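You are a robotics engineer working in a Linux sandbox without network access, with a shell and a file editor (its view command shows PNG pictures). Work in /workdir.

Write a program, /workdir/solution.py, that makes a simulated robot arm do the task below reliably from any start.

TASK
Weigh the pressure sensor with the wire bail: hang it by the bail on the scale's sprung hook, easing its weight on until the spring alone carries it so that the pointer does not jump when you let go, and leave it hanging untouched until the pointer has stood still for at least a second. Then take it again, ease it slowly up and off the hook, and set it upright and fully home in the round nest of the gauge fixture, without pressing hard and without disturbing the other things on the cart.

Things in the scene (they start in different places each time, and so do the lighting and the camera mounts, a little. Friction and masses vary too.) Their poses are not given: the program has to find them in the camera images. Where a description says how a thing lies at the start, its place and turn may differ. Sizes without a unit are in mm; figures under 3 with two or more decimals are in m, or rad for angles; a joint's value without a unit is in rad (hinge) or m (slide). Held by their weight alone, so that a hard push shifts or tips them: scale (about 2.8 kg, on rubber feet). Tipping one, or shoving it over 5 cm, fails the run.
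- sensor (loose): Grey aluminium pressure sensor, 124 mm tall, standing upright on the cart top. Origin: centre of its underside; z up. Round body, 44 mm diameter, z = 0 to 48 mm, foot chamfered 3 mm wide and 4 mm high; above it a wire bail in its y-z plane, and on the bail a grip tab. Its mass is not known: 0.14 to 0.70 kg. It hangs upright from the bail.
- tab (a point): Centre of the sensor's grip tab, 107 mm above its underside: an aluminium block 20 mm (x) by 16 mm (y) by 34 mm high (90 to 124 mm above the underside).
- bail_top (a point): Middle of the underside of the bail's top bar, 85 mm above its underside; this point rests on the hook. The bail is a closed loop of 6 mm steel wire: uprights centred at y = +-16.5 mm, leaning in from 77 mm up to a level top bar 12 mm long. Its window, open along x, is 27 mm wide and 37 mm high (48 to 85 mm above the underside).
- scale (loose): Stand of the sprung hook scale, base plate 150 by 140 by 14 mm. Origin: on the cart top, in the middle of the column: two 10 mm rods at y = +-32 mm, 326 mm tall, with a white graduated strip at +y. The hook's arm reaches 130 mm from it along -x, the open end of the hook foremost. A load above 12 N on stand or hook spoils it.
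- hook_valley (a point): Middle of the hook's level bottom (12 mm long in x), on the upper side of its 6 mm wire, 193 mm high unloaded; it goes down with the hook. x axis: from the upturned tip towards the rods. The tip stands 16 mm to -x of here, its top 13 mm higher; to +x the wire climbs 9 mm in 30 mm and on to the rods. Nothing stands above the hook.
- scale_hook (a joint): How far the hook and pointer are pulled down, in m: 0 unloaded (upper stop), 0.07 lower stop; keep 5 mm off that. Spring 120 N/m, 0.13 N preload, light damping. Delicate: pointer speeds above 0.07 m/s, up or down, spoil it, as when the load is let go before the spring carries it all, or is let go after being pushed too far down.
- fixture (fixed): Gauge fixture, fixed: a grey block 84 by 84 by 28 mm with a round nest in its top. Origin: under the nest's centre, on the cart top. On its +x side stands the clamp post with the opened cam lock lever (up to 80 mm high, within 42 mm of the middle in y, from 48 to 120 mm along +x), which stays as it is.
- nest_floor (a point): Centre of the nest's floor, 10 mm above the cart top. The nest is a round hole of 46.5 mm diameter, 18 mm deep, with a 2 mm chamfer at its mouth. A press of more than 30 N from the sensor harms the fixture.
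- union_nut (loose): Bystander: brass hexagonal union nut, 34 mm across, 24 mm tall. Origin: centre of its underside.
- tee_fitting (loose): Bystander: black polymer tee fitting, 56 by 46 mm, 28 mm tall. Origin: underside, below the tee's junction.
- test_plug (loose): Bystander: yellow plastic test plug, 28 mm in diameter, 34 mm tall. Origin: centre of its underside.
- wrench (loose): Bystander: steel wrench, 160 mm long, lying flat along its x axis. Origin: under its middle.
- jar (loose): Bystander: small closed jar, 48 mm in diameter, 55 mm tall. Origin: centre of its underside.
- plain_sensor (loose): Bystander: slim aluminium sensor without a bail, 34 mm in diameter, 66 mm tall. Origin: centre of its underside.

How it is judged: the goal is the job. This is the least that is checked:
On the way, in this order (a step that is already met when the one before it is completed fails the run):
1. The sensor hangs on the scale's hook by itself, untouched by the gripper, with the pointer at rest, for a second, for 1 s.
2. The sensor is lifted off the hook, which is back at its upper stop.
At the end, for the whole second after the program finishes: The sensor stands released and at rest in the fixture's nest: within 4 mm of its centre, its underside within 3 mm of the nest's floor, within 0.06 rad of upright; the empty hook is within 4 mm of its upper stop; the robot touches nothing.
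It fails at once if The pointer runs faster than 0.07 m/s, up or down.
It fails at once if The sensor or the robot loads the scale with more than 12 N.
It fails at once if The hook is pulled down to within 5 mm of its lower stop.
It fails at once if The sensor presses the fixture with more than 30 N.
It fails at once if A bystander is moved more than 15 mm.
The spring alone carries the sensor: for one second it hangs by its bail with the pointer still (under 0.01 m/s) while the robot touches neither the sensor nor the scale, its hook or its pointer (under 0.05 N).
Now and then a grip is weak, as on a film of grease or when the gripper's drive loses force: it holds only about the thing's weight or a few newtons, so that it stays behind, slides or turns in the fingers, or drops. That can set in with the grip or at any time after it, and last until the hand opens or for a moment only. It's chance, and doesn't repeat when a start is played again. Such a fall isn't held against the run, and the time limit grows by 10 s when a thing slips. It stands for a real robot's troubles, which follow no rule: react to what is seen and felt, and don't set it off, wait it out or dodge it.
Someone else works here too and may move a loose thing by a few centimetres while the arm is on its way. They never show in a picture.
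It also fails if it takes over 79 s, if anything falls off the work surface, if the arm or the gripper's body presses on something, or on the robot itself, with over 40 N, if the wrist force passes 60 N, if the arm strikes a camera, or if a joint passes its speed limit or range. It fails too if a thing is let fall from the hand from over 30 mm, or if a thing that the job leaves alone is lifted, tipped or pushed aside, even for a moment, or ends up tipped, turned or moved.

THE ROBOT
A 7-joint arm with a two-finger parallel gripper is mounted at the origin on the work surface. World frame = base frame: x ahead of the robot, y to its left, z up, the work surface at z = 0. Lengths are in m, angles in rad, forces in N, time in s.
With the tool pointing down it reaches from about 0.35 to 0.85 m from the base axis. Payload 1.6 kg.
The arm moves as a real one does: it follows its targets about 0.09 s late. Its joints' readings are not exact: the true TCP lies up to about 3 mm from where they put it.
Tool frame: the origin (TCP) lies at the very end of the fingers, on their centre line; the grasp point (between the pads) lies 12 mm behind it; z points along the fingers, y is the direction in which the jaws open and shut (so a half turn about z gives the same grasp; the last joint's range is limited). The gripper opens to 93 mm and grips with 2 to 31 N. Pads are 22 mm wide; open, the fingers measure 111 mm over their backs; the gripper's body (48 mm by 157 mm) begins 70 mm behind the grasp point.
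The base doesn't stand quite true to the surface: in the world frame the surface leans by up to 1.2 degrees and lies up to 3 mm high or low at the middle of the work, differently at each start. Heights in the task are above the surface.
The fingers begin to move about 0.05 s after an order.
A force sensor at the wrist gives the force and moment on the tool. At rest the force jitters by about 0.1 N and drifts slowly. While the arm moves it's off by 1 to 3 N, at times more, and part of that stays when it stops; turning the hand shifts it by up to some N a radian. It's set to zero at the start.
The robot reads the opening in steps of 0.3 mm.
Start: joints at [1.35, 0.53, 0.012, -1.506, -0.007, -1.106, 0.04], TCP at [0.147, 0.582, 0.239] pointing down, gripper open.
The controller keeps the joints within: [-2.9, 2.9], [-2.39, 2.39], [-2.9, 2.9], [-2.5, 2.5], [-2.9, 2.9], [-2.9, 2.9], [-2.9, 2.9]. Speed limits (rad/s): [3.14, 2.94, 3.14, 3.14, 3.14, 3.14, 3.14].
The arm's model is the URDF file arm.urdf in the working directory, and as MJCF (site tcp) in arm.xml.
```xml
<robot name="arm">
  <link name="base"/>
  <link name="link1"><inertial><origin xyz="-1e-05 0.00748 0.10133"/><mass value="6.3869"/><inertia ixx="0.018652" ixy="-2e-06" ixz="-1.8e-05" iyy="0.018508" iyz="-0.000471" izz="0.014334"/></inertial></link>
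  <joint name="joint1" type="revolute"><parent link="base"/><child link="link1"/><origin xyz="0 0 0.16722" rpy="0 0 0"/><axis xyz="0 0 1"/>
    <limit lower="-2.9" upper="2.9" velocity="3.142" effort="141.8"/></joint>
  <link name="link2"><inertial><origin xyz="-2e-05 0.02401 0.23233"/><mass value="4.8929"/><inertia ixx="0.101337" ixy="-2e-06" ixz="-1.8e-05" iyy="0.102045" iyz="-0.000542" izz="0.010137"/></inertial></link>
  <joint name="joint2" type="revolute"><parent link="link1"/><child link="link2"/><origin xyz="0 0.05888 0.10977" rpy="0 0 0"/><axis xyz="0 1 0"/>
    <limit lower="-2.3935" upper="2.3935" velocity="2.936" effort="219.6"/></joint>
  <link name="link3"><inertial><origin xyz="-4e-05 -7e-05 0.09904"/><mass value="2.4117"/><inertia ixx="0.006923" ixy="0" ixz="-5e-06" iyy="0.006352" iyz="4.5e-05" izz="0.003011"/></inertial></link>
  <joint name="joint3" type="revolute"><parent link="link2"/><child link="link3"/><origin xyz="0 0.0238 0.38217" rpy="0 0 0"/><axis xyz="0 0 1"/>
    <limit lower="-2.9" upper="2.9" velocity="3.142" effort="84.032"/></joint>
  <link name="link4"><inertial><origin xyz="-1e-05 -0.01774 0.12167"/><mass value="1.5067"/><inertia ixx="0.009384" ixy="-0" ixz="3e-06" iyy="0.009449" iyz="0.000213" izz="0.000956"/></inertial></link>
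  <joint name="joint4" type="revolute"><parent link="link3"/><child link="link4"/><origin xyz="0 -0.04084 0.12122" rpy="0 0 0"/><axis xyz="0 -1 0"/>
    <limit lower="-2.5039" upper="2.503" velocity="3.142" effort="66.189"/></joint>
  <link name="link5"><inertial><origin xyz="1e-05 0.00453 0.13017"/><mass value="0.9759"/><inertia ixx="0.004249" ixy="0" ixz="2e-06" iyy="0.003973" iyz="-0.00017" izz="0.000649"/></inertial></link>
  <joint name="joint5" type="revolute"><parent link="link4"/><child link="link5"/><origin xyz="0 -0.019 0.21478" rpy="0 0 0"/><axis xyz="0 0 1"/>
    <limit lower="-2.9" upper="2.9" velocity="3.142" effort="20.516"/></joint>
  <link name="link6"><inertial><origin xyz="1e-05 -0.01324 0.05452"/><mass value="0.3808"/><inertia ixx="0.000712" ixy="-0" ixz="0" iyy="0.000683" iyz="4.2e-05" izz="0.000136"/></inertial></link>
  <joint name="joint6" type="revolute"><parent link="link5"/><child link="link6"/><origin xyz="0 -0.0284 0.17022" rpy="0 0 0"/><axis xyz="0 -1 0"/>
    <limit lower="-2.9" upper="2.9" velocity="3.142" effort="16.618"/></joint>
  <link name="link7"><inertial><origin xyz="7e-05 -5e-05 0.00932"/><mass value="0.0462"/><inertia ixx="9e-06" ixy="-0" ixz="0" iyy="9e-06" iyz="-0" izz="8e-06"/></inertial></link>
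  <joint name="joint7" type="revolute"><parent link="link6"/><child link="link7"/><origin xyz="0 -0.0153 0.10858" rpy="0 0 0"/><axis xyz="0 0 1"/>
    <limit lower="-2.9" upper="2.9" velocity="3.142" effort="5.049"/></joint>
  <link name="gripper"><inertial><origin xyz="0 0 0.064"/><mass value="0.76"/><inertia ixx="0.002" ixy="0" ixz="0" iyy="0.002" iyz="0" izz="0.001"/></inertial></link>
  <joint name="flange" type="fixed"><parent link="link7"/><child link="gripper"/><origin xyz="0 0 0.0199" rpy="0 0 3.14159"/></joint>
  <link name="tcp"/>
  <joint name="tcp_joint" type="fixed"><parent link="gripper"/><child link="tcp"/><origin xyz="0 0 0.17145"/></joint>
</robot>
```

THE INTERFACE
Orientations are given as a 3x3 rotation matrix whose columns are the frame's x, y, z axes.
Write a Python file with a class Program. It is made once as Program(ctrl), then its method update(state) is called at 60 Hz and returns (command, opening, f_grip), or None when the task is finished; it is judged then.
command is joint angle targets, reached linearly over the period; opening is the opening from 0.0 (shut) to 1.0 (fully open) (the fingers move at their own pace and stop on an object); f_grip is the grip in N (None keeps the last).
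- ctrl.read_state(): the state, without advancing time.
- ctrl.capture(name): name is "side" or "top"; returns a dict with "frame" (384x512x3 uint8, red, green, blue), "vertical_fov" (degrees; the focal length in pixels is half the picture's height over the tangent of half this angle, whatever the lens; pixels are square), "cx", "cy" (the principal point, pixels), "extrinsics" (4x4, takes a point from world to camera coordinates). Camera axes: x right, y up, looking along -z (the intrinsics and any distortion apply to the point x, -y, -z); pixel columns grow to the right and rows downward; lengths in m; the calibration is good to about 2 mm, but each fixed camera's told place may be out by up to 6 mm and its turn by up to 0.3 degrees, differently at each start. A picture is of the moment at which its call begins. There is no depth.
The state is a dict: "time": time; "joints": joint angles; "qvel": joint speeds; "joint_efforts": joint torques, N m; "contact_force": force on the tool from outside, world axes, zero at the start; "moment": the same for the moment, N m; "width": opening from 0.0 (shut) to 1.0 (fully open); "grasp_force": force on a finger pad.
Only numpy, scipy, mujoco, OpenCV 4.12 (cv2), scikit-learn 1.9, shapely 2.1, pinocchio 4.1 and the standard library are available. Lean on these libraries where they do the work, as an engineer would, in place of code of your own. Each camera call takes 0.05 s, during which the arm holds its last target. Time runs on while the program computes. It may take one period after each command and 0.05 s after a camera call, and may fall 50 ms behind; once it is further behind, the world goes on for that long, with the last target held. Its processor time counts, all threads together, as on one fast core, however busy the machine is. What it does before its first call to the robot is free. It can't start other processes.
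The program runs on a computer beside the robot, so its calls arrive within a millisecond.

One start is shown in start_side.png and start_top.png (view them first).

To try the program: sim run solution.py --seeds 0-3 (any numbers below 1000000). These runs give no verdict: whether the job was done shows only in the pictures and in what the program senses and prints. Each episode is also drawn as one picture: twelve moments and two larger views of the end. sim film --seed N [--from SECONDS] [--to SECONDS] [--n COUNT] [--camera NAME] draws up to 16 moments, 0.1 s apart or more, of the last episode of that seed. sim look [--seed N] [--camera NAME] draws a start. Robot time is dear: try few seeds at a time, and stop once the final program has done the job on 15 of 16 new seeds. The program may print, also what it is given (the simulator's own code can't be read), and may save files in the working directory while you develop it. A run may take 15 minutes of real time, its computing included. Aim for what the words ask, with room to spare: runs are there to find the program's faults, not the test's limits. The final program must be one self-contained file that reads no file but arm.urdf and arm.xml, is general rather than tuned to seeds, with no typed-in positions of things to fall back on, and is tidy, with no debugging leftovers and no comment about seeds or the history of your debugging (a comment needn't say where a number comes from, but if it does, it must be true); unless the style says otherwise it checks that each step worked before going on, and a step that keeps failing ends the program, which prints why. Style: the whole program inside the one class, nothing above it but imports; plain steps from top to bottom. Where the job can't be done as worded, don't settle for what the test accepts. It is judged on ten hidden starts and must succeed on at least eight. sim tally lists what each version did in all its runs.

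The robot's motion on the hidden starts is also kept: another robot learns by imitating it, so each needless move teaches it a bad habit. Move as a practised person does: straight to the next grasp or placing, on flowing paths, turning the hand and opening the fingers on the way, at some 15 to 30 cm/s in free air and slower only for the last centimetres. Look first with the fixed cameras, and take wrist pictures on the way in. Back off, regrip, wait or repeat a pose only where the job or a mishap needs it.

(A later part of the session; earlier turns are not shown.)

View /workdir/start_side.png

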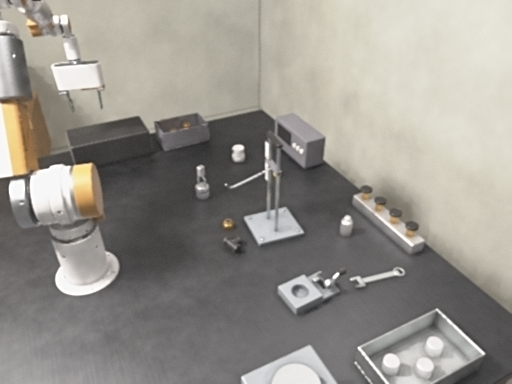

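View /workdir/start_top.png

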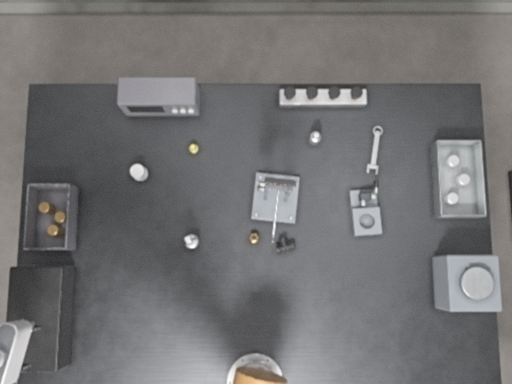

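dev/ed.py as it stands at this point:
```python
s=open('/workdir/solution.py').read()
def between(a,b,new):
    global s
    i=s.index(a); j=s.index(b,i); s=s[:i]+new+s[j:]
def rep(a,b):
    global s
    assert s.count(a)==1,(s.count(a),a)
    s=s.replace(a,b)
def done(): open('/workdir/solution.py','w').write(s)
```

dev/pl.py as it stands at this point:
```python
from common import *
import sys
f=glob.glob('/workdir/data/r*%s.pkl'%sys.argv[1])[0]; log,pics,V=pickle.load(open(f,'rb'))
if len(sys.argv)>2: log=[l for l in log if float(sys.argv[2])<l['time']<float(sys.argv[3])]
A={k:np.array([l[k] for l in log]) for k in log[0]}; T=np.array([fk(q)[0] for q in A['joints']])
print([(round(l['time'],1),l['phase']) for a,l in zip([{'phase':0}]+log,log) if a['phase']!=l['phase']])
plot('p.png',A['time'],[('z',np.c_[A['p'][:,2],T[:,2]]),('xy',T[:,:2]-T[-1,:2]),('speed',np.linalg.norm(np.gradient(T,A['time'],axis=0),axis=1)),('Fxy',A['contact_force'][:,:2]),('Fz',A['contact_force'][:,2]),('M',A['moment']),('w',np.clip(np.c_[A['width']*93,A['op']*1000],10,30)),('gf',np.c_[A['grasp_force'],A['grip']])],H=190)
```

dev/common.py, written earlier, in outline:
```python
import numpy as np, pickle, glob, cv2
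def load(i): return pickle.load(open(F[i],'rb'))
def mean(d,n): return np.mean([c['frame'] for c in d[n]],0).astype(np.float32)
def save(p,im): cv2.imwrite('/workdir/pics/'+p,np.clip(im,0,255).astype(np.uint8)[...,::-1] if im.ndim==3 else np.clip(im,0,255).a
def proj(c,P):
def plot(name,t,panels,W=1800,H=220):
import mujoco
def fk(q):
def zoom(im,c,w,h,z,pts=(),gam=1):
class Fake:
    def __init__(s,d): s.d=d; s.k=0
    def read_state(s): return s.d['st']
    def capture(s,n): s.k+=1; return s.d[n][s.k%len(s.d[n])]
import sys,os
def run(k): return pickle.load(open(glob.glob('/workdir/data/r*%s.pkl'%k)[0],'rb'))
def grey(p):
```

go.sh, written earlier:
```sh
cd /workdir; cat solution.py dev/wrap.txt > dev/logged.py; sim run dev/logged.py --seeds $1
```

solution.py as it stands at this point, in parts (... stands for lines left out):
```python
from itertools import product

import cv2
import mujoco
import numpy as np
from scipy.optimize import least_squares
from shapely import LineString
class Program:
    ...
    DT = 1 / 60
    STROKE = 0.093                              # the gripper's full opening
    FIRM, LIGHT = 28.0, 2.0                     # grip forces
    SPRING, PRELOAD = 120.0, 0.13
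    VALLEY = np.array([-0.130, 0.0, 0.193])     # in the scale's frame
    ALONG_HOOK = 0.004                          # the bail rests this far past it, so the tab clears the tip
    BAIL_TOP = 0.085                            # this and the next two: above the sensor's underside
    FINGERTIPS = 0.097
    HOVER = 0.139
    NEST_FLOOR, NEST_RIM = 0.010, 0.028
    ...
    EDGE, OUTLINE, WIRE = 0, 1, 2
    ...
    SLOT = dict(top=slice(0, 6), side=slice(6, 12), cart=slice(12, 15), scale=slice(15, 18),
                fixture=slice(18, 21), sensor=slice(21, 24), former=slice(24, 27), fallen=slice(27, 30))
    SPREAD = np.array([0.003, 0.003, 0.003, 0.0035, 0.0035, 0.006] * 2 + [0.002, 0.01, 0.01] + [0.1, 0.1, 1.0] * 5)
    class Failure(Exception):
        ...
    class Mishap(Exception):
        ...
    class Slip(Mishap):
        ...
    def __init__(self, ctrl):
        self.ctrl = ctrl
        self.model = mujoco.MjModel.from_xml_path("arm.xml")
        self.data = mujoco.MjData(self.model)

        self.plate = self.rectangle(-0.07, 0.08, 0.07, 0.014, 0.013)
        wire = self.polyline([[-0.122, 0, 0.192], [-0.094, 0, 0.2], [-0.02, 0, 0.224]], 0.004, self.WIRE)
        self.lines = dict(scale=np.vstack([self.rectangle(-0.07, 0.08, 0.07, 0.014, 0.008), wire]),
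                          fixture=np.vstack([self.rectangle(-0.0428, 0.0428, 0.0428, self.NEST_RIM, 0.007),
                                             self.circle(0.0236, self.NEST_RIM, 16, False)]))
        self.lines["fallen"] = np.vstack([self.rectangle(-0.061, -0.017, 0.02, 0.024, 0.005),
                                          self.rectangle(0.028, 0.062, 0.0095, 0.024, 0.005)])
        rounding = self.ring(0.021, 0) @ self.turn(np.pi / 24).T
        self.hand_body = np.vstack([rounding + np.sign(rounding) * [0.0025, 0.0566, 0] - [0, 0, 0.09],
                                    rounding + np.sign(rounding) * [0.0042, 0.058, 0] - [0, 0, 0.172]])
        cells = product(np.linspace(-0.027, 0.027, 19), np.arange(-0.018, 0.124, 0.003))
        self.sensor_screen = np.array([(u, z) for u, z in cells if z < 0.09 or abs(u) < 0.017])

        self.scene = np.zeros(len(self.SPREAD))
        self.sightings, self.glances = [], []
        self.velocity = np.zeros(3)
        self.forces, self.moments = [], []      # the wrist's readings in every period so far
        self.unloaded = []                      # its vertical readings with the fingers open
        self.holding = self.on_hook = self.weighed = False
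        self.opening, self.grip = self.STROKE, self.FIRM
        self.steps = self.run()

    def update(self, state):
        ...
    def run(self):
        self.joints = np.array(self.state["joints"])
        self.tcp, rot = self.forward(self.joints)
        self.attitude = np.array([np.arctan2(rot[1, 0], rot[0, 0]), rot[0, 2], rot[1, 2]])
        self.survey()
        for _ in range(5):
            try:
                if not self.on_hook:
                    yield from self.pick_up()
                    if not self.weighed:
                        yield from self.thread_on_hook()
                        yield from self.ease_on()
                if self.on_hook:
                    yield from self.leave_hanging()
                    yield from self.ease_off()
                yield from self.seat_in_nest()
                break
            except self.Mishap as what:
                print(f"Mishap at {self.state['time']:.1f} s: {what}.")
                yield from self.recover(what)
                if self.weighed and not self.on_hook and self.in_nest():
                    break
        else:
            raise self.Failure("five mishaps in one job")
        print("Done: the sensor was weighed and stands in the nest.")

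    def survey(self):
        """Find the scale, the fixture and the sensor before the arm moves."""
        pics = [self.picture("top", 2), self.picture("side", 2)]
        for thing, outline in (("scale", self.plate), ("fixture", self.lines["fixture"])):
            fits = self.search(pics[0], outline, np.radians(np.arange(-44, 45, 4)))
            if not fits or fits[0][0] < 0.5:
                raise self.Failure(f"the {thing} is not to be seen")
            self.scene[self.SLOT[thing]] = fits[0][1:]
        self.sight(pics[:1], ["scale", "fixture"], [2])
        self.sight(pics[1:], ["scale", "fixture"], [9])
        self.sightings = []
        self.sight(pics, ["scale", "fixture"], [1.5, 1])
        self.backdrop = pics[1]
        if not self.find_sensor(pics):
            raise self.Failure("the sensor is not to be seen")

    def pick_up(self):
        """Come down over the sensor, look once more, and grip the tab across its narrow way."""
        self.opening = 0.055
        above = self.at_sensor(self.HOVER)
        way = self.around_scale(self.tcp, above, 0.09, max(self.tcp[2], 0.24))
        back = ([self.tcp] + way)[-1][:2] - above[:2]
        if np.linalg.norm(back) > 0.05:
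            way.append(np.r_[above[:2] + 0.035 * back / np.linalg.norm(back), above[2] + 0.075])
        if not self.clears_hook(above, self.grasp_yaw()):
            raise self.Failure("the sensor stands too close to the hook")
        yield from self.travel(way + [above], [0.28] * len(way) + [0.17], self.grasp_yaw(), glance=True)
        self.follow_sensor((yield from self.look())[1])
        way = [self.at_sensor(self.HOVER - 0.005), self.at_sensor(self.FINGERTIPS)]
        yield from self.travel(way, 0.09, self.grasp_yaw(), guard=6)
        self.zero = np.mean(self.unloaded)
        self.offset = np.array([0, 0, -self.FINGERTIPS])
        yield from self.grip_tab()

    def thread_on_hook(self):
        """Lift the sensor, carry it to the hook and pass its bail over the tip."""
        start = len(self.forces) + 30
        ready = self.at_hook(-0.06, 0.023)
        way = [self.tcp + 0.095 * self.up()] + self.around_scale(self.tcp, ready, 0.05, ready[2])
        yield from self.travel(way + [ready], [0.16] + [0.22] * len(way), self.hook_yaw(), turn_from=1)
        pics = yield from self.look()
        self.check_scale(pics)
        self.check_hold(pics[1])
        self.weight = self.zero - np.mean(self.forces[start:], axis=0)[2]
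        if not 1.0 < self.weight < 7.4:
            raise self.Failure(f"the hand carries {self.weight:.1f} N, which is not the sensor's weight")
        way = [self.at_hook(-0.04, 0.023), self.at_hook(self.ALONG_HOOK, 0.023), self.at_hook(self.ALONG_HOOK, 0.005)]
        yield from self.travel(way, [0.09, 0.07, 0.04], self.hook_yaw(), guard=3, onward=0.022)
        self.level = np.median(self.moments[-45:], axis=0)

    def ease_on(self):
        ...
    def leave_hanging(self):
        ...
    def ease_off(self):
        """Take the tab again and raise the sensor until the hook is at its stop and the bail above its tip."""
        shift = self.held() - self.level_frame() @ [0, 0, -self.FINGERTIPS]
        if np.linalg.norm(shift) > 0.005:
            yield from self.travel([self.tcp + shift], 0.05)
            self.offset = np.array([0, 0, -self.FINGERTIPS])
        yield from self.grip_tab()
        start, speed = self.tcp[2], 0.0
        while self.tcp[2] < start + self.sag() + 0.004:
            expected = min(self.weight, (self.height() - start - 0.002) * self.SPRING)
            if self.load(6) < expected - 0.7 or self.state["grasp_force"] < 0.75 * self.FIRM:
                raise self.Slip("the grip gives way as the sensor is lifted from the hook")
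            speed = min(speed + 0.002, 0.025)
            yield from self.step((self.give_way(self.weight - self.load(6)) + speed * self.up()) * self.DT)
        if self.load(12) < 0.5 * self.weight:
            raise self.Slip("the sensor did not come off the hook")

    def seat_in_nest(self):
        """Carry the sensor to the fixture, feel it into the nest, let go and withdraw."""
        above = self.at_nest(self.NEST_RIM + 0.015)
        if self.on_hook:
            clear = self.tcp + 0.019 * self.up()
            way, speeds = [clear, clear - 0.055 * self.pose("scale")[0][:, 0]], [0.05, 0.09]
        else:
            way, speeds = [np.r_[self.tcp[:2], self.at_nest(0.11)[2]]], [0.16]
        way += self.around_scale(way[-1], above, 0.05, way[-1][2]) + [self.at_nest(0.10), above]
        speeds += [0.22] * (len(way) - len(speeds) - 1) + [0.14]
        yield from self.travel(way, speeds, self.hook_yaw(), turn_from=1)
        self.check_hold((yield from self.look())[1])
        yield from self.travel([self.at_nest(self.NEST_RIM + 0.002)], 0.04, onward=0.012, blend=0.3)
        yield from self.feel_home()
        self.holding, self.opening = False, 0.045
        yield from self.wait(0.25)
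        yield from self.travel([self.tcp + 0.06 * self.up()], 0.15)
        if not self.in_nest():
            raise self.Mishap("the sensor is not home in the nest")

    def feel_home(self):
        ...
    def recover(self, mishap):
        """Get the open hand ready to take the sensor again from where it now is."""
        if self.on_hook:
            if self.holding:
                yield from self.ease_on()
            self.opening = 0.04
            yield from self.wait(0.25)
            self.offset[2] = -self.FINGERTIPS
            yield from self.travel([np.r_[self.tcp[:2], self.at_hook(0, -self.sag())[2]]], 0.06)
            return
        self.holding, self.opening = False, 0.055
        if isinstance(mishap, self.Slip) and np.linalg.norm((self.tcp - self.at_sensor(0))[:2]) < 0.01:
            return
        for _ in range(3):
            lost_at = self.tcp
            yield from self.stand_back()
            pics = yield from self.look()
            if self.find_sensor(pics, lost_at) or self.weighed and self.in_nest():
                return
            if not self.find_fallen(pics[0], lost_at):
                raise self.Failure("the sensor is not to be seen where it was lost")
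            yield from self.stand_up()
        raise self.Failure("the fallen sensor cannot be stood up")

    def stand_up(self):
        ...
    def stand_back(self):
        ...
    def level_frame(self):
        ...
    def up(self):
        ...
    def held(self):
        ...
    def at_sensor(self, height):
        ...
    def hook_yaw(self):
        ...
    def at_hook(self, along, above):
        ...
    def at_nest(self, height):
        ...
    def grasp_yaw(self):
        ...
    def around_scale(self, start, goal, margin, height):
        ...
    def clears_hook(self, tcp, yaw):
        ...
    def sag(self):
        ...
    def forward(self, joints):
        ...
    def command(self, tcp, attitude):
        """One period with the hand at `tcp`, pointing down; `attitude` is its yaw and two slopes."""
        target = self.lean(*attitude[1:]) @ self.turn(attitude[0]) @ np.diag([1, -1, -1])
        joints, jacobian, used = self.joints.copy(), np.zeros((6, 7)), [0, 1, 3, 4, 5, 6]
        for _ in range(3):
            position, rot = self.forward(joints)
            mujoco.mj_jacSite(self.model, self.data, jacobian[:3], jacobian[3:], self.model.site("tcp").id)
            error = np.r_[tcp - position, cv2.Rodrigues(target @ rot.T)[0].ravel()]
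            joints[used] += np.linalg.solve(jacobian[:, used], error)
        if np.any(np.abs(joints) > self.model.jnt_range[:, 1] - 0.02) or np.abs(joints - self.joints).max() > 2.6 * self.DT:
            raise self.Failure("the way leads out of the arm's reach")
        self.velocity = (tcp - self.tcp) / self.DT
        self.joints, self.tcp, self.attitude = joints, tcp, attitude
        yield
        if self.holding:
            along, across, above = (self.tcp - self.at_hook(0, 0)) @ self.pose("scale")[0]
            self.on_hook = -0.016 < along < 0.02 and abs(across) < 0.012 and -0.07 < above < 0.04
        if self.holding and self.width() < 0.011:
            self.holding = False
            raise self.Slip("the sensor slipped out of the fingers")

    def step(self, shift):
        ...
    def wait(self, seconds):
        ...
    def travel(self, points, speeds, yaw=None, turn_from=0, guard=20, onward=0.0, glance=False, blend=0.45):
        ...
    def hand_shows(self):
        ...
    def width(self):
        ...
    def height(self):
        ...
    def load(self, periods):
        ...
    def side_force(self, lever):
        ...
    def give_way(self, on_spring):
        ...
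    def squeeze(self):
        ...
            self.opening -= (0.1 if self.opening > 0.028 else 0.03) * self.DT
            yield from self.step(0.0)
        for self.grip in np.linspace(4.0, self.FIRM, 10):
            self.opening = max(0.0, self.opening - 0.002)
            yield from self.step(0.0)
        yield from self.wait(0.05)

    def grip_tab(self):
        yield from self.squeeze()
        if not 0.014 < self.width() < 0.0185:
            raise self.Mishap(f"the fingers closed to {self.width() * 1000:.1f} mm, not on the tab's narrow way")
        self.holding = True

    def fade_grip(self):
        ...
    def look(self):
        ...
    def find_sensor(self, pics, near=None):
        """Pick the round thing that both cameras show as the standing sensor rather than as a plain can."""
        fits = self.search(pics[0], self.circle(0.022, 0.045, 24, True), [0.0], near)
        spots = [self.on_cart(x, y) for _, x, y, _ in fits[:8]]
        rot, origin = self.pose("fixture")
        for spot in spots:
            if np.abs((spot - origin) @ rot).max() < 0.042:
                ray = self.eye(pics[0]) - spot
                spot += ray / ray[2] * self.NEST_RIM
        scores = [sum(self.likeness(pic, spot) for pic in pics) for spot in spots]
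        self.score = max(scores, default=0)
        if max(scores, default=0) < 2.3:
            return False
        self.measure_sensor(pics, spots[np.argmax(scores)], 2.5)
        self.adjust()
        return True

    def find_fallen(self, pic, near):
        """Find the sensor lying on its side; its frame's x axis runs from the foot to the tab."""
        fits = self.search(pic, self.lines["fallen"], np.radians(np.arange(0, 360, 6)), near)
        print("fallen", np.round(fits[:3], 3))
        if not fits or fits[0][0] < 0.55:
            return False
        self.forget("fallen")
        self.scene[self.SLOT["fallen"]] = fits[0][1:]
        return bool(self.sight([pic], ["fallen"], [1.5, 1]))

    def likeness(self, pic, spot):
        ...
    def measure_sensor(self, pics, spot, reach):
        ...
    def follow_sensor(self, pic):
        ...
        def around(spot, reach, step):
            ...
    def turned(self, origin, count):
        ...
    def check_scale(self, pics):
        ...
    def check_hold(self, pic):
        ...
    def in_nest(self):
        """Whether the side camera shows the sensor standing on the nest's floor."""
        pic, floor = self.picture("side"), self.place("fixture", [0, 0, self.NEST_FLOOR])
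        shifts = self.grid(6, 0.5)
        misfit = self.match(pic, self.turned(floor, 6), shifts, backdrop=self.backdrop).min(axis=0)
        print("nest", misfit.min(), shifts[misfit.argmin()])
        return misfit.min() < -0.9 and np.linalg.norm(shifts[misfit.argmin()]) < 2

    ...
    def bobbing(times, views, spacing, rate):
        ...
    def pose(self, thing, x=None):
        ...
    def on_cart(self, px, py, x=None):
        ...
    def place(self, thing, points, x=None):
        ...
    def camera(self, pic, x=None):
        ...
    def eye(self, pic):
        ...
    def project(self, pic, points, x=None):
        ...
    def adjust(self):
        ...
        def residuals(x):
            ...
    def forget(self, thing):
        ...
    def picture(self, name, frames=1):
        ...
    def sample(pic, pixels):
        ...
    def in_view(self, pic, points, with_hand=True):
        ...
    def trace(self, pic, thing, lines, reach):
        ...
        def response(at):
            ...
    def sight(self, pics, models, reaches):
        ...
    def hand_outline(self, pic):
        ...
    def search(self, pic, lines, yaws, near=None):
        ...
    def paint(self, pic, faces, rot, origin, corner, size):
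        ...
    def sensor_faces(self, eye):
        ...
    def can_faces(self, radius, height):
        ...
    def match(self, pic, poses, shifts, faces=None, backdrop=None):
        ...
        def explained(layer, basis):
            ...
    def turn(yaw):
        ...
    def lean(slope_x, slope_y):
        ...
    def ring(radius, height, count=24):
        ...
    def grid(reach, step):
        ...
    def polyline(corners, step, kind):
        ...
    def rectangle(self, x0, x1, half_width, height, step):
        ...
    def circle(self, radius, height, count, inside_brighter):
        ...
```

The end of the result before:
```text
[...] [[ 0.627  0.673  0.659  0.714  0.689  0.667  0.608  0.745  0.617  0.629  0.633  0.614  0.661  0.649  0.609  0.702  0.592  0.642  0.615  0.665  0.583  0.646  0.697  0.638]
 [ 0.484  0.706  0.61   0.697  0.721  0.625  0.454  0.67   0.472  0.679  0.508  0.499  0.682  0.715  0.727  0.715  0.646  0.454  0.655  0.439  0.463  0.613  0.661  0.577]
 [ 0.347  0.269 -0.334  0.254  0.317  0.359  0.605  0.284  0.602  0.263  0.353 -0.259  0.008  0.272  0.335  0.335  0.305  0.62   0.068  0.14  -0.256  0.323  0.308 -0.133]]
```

```bash
cd /workdir/dev; python - <<'E'
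from ed import *
rep(''' or self.state["grasp_force"] < 0.75 * self.FIRM:
                raise self.Slip("the grip gives way as the sensor is lifted from the hook")''',''':
                raise self.Slip("the sensor stays on the hook and slides in the fingers")''')
between("        if self.holding:\n            along","    def step(",'''        if self.holding:
            self.check_grip()

    def check_grip(self):
        """Notice a lost sensor, and a failing grip while the cart or the hook can still take the sensor back."""
        along, across, above = (self.tcp - self.at_hook(0, 0)) @ self.pose("scale")[0]
        self.on_hook = -0.016 < along < 0.02 and abs(across) < 0.012 and -0.07 < above < 0.04
        if self.width() < 0.011:
            self.holding = False
            raise self.Slip("the sensor slipped out of the fingers")
        if self.tcp[2] > self.supported_below:
            self.supported_below = -np.inf
        elif self.state["grasp_force"] < 0.75 * self.FIRM:
            self.supported_below = -np.inf
            raise self.Slip(f"the grip gave way to {self.state['grasp_force']:.0f} N")

''')
rep("    def grip_tab(self):\n",'''    def grip_tab(self, lift):
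        """Grip the tab; `lift` is how far the hand can rise before it has the sensor alone."""
''')
rep("        self.holding = True\n","        self.holding, self.supported_below = True, self.tcp[2] + lift\n")
rep("        yield from self.grip_tab()\n        start, speed","        yield from self.grip_tab(self.sag())\n        start, speed")
between("    def pick_up","    def thread_on_hook",'''    def pick_up(self):
        """Come down over the sensor, look once more, and grip the tab across its narrow way."""
        if np.linalg.norm(self.tcp - self.at_sensor(self.FINGERTIPS)) > 0.005:
            self.opening = 0.055
            above = self.at_sensor(self.HOVER)
            if not self.clears_hook(above, self.grasp_yaw()):
                raise self.Failure("the sensor stands too close to the hook")
            way = self.around_scale(self.tcp, above, 0.09, max(self.tcp[2], 0.24))
            back = ([self.tcp] + way)[-1][:2] - above[:2]
            if np.linalg.norm(back) > 0.05:
                way.append(np.r_[above[:2] + 0.035 * back / np.linalg.norm(back), above[2] + 0.075])
            yield from self.travel(way + [above], [0.28] * len(way) + [0.17], self.grasp_yaw(), glance=True)
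            self.follow_sensor((yield from self.look())[1])
            way = [self.at_sensor(self.HOVER - 0.005), self.at_sensor(self.FINGERTIPS)]
            yield from self.travel(way, 0.09, self.grasp_yaw(), guard=6)
        self.zero = np.mean(self.unloaded)
        self.offset = np.array([0, 0, -self.FINGERTIPS])
        yield from self.grip_tab(0.004)

''')
rep('''        self.holding, self.opening = False, 0.055
        if isinstance(mishap, self.Slip) and np.linalg.norm((self.tcp - self.at_sensor(0))[:2]) < 0.01:
            return
''','''        if self.holding:
            self.holding = False
            yield from self.travel([self.at_sensor(self.FINGERTIPS)], 0.05, blend=0.2)
            self.opening = 0.032
            yield from self.wait(0.3)
            return
        self.opening = 0.055
        if isinstance(mishap, self.Slip) and np.linalg.norm((self.tcp - self.at_sensor(0))[:2]) < 0.01:
            return
''')
rep('''            if self.find_sensor(pics, lost_at) or self.weighed and self.in_nest():
                return
            if not self.find_fallen(pics[0], lost_at):
                raise self.Failure("the sensor is not to be seen where it was lost")
            yield from self.stand_up()
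''','''            if self.weighed and self.in_nest():
                self.seated = True
                return
            if self.find_fallen(pics[0], lost_at):
                yield from self.stand_up()
            elif self.find_sensor(pics, lost_at):
                return
            else:
                raise self.Failure("the sensor is not to be seen where it was lost")
''')
between("        for _ in range(5):\n            try:","    def survey",'''        mishaps = 0
        while not self.seated:
            try:
                if not self.on_hook:
                    yield from self.pick_up()
                    if not self.weighed:
                        yield from self.thread_on_hook()
                        yield from self.ease_on()
                if self.on_hook:
                    yield from self.leave_hanging()
                    yield from self.ease_off()
                yield from self.seat_in_nest()
            except self.Mishap as what:
                print(f"Mishap at {self.state['time']:.1f} s: {what}.")
                mishaps += 1
                if mishaps > 6:
                    raise self.Failure("too many mishaps")
                yield from self.recover(what)
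        print("Done: the sensor was weighed and stands in the nest.")

''')
rep("self.on_hook = self.weighed = False","self.on_hook = self.weighed = self.seated = False")
rep('''            raise self.Mishap("the sensor is not home in the nest")
''','''            raise self.Mishap("the sensor is not home in the nest")
        self.seated = True
''')
rep("fits[0][0] < 0.55","fits[0][0] < 0.76")
rep("default=0) < 2.3","default=0) < 2.0")
rep("return misfit.min() < -0.9 and","return misfit.min() < -0.3 and")
rep('''            if self.holding:
                yield from self.ease_on()
''','''            if self.holding:
                with suppress(self.Slip):
                    yield from self.ease_on()
''')
rep("from itertools","from contextlib import suppress\nfrom itertools")
done()
E
sh go.sh 8; sh go.sh 10
```

```text
seed 8: ran (46.1 s, 2.68 s of it while the program computed)
  peaks (forces smoothed over 0.04 s; joint_speed as a share of its limit): {'wrist_N': 6.51, 'joint_speed': 0.54}; upsets: ['sensor was moved 16 mm at 3.0 s']
  printed:
    hover -1.204301 [ 0.004  0.004 -0.   ]
    follow [ 0.009  0.012 -0.   ] -5.5750794 -2.621259
    Mishap at 7.8 s: the sensor slipped out of the fingers.
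    fallen [[ 0.874  0.46  -0.004  4.712]
     [ 0.644  0.424  0.035  3.142]
     [ 0.589  0.499  0.038  0.   ]]
    fallen [[0.68  0.526 0.059 6.074]
     [0.626 0.52  0.089 0.628]
     [0.62  0.46  0.038 3.875]]
    hover -1.4510254 [0. 0. 0.]
    scale [(63, array([0., 0.])), (63, array([0., 0.]))]
    hold -2.4147483822614224 [1. 0. 0.]
    hang rel [ 3.884  0.089 -1.924]
    The sensor weighs about 0.52 kg.
    hold -1.7378538538799193 [ 0.5  0.  -4. ]
    seat rel [ 2.296 -0.377 -2.427] bob [5.5 3.6 3.9 2.9 2.3 1.8]
    nest -1.64524696145552 [1. 0.]
    Done: the sensor was weighed and stands in the nest.
    68075196.pkl t=44.6 {'zero': -0.0465, 'weight': 5.0876, 'seat_err': -0.0018, 'score': 4.4894, 'offset': [0.0015, 0.0, -0.101]}
    [ 0.22   0.482  1.901  1.849  0.642  4.109 -3.747 -0.328  1.465  0.871  0.732  3.073 -1.629 -3.272 -0.749] [ 0.666  0.069  0.23   0.384 -0.27  -0.177  0.488  0.064  2.653  0.487  0.256  1.396  0.461 -0.003  4.726]
seed 8 drawn, picture: /workdir/pics/film_42_8.png
1 run
seed 10: ran (11.93 s, 1.2 s of it while the program computed)
  peaks (forces smoothed over 0.04 s; joint_speed as a share of its limit): {'wrist_N': 3.64, 'joint_speed': 0.36}
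  printed:
    hover -3.72103 [0. 0. 0.]
    Mishap at 8.7 s: the sensor slipped out of the fingers.
    fallen [[0.881 0.562 0.08  0.942]
     [0.6   0.511 0.02  3.979]
     [0.549 0.577 0.035 5.864]]
    Stopped: the fallen sensor lies too close to the hook
    50229747.pkl t=10.1 {'zero': -0.0508, 'score': 4.1195, 'offset': [0.0, 0.0, -0.097]}
    [  0.759   1.332   0.501  -0.316  -0.755   0.301   2.589   2.899  -0.449  -1.264   4.021   0.712   0.128 -12.007   8.297] [ 0.648  0.034  0.269  0.441  0.246 -0.121  0.452 -0.22   0.908 -0.    -0.    -0.     0.561  0.079  0.984]
seed 10 drawn, picture: /workdir/pics/film_43_10.png
1 run
```

```bash
cd /workdir/dev; sim film --seed 8 --from 10 --to 20 --n 16; python pl.py 68075196 9 21
```

View /workdir/pics/p.png

View /workdir/pics/film_43_10.png

```text
picture: /workdir/dev/pics/part_0_8.png
[(9.0, 'recover/stand_back'), (9.4, 'recover/look'), (9.4, 'recover/stand_up'), (17.9, 'recover/stand_back'), (20.1, 'recover/look'), (20.2, 'pick_up/travel')]
```

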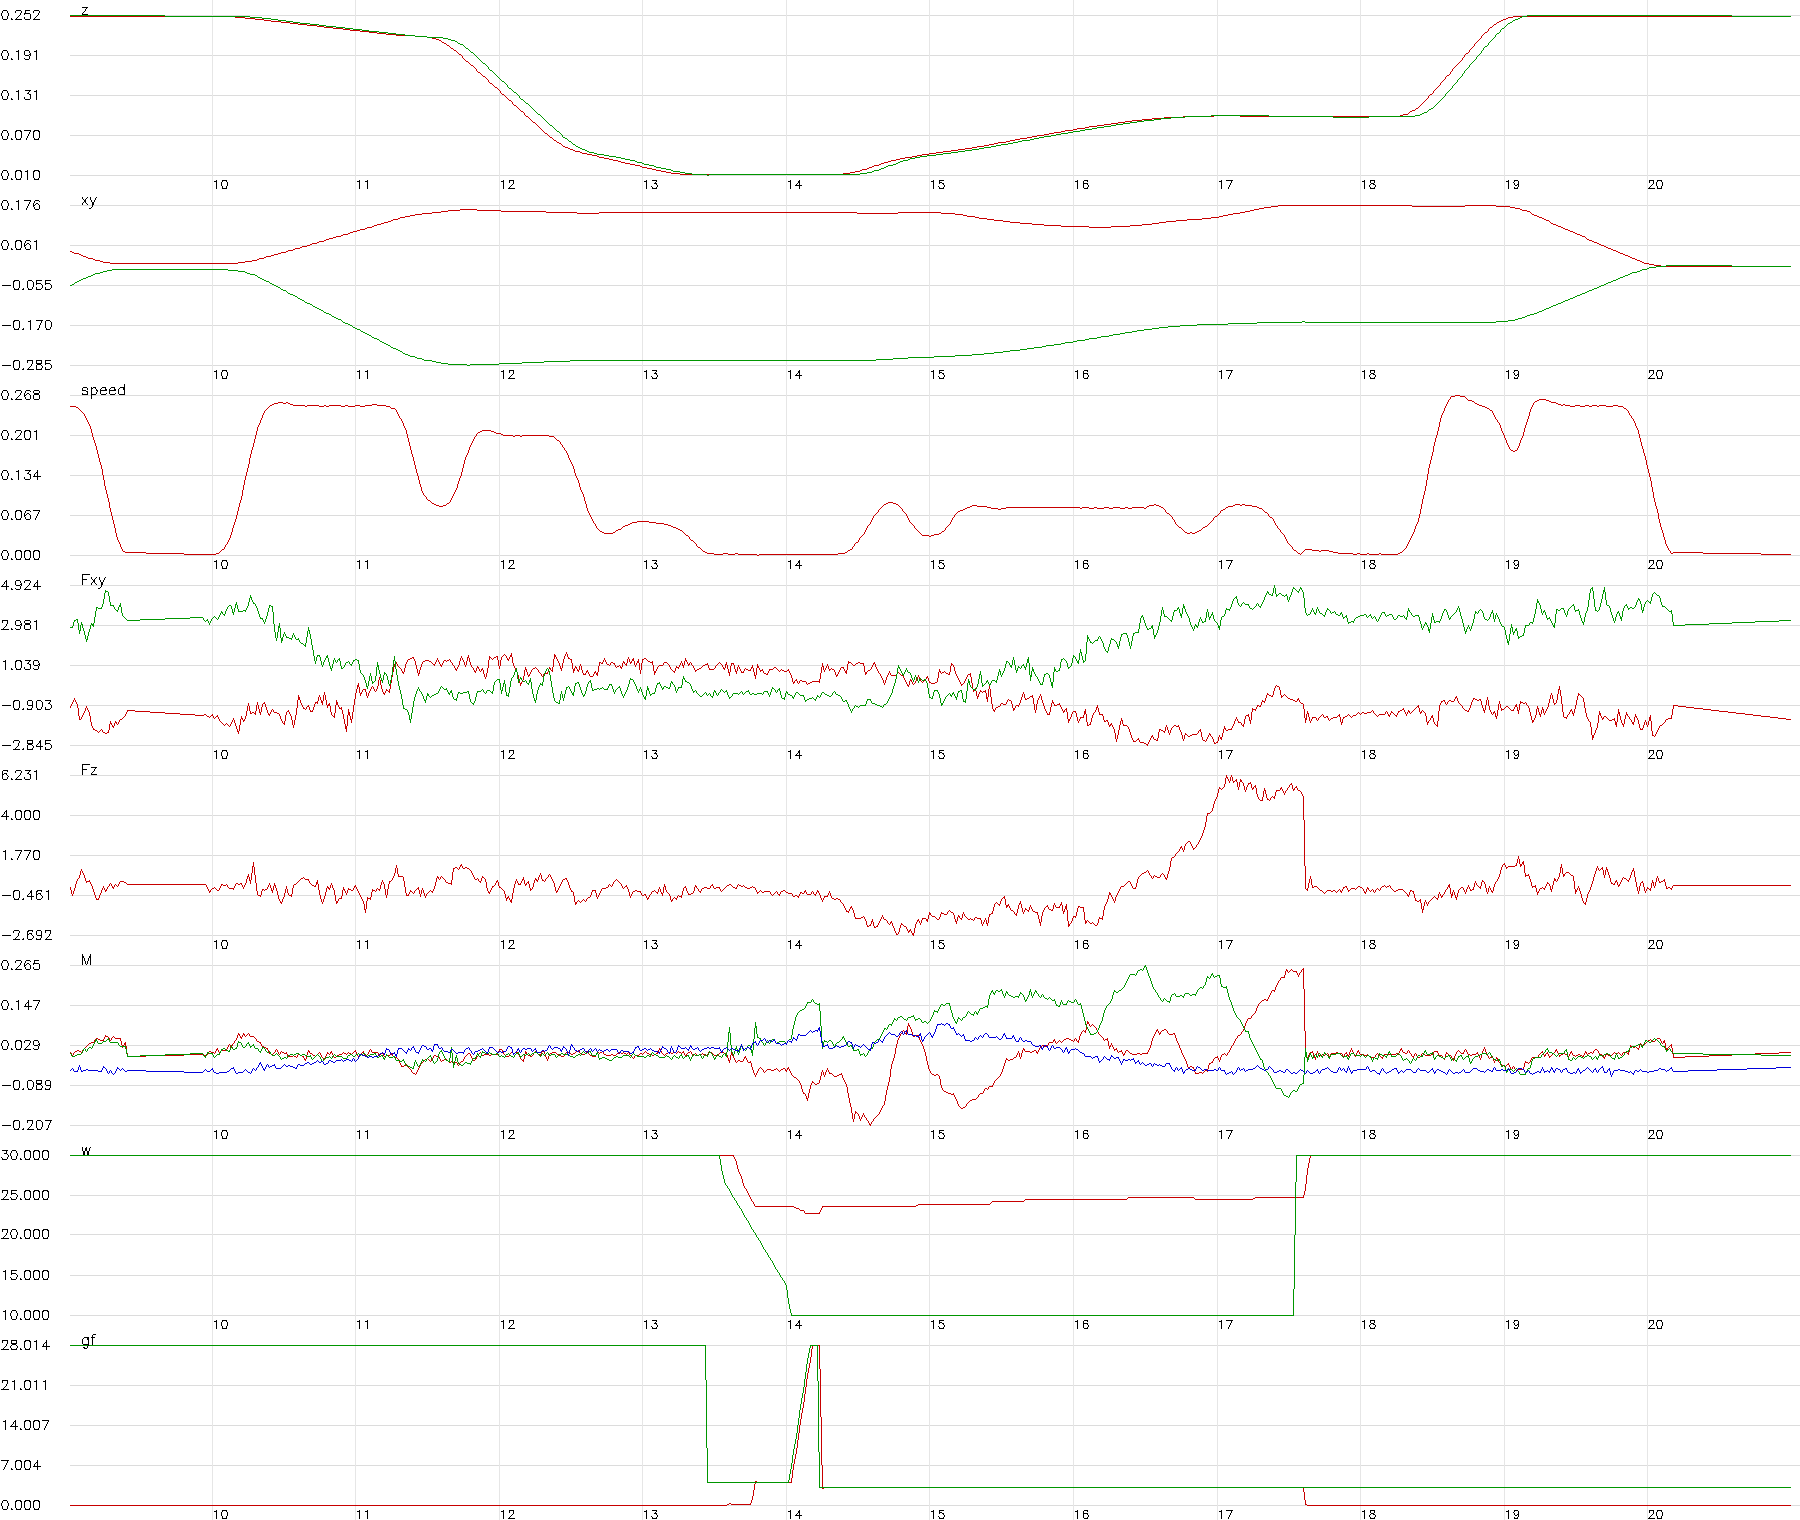

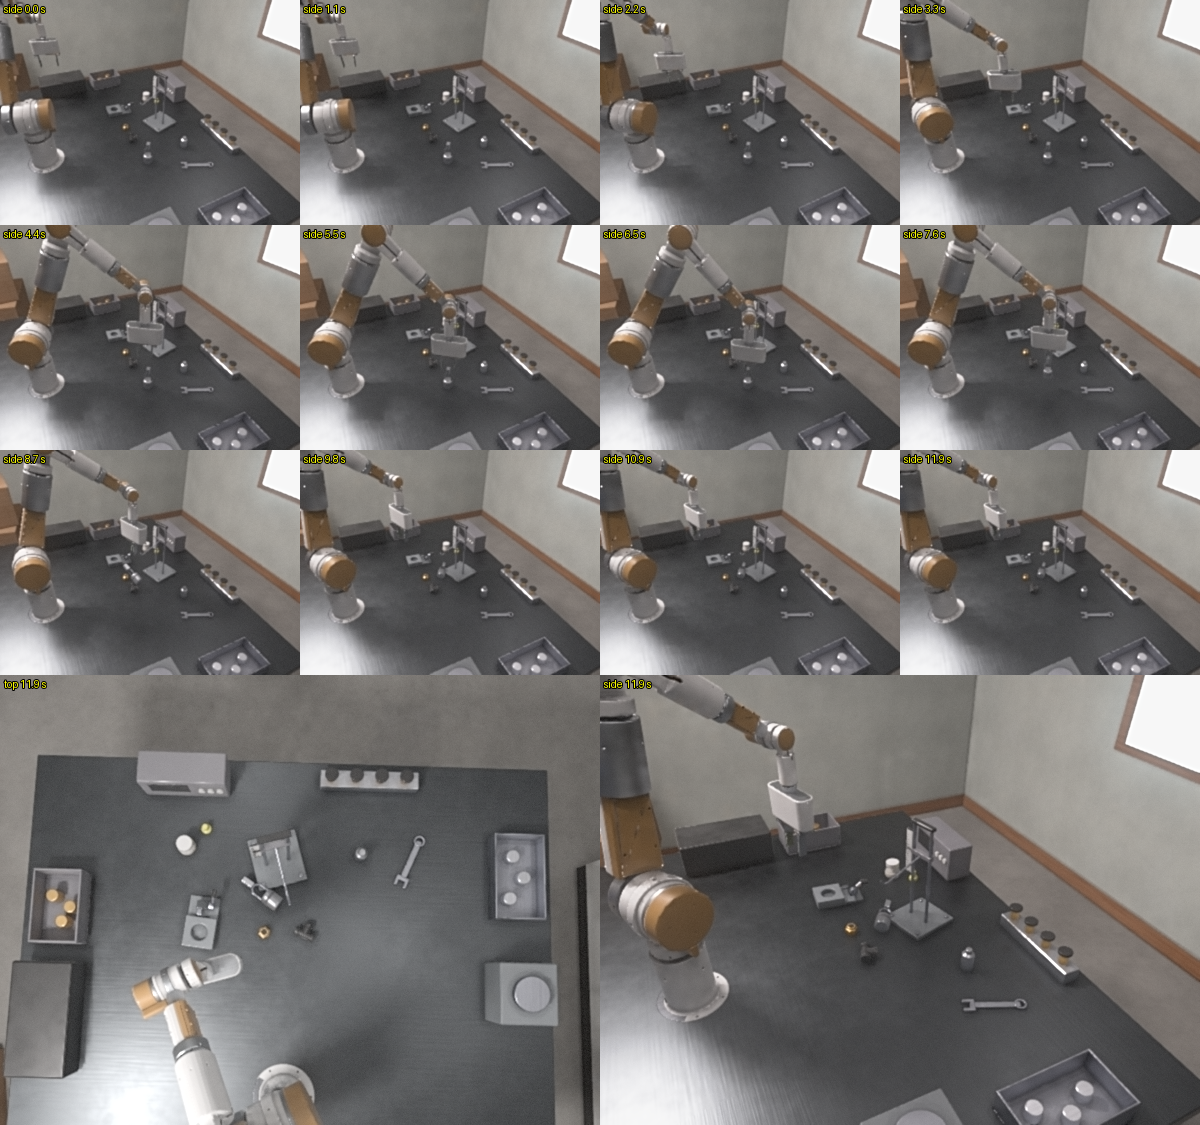

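```bash
cd /workdir/dev; cat > res.py <<'E'
from common import *
for f in sorted(glob.glob('data/r*.pkl'))[int(sys.argv[1]):]:
    log,pics,V=pickle.load(open(f,'rb')); ph=[l['phase'] for l in log]; Fz=np.array([l['contact_force'][2] for l in log]); M=np.array([l['moment'] for l in log])
    I=[i for i in range(1,len(ph)) if 'fade' in ph[i] and 'fade' not in ph[i-1]]
    for i in I:
        j=next(k for k in range(i,len(ph)) if 'fade' not in ph[k]); g=np.array([l['grasp_force'] for l in log[i:j]])
        r=Fz[j:j+30].mean()-Fz[i+3:i+22].mean(); m=V['weight']/9.81+.02
        seat=[k for k in range(len(ph)) if 'feel_home' in ph[k]]
        print(f[-12:],'W %.2f zero %.2f  left %.2f N -> sudden release %.0f mm/s; side'%(V['weight'],V['zero'],r,1000*abs(r)/np.sqrt(120*m)),((M[j:j+30].mean(0)-M[i:i+10].mean(0))/.185)[:2].round(2),'fade ticks',j-i,'2->0.1N:',np.sum((g<1.95)&(g>.1)),'nest press %.1f'%(Fz[seat[0]:seat[-1]+15].max()-V['zero']+V['weight'] if seat else 0))
E
python res.py 2; python pl.py 68075196 27 45
```

View /workdir/pics/p.png

```text
91061437.pkl W 4.88 zero -0.04  left 0.24 N -> sudden release 31 mm/s; side [ 0.27 -0.22] fade ticks 71 2->0.1N: 18 nest press 7.1
14044036.pkl W 4.14 zero 0.01  left 0.36 N -> sudden release 50 mm/s; side [ 0.24 -0.2 ] fade ticks 118 2->0.1N: 33 nest press 10.8
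91575795.pkl W 4.61 zero -0.03  left -0.07 N -> sudden release 9 mm/s; side [0.11 0.33] fade ticks 120 2->0.1N: 12 nest press 13.3
76009749.pkl W 2.85 zero -0.00  left 0.12 N -> sudden release 19 mm/s; side [0.22 0.01] fade ticks 53 2->0.1N: 8 nest press 10.5
09393981.pkl W 5.33 zero -0.34  left 0.16 N -> sudden release 20 mm/s; side [0.35 0.21] fade ticks 87 2->0.1N: 57 nest press 7.6
23385948.pkl W 5.07 zero 0.18  left 0.19 N -> sudden release 24 mm/s; side [0.23 0.05] fade ticks 120 2->0.1N: 14 nest press 6.2
38699861.pkl W 2.66 zero 0.02  left 0.21 N -> sudden release 36 mm/s; side [0.02 0.11] fade ticks 61 2->0.1N: 14 nest press 13.0
61342832.pkl W 1.36 zero 0.01  left 0.01 N -> sudden release 3 mm/s; side [0.22 0.01] fade ticks 98 2->0.1N: 9 nest press 11.4
61079071.pkl W 6.64 zero -0.21  left 0.13 N -> sudden release 14 mm/s; side [0.04 0.37] fade ticks 120 2->0.1N: 63 nest press 19.1
68075196.pkl W 5.09 zero -0.05  left 0.01 N -> sudden release 2 mm/s; side [0.21 0.34] fade ticks 120 2->0.1N: 44 nest press 12.0
[(27.0, 'thread_on_hook/travel'), (28.0, 'ease_on/step'), (30.9, 'ease_on/fade_grip'), (32.9, 'leave_hanging/wait'), (33.0, 'leave_hanging'), (34.7, 'ease_off/grip_tab'), (35.5, 'ease_off/step'), (37.4, 'seat_in_nest/travel'), (40.6, 'seat_in_nest/look'), (40.6, 'seat_in_nest/travel'), (41.4, 'seat_in_nest/feel_home'), (43.5, 'seat_in_nest/wait'), (43.8, 'seat_in_nest/travel')]
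```

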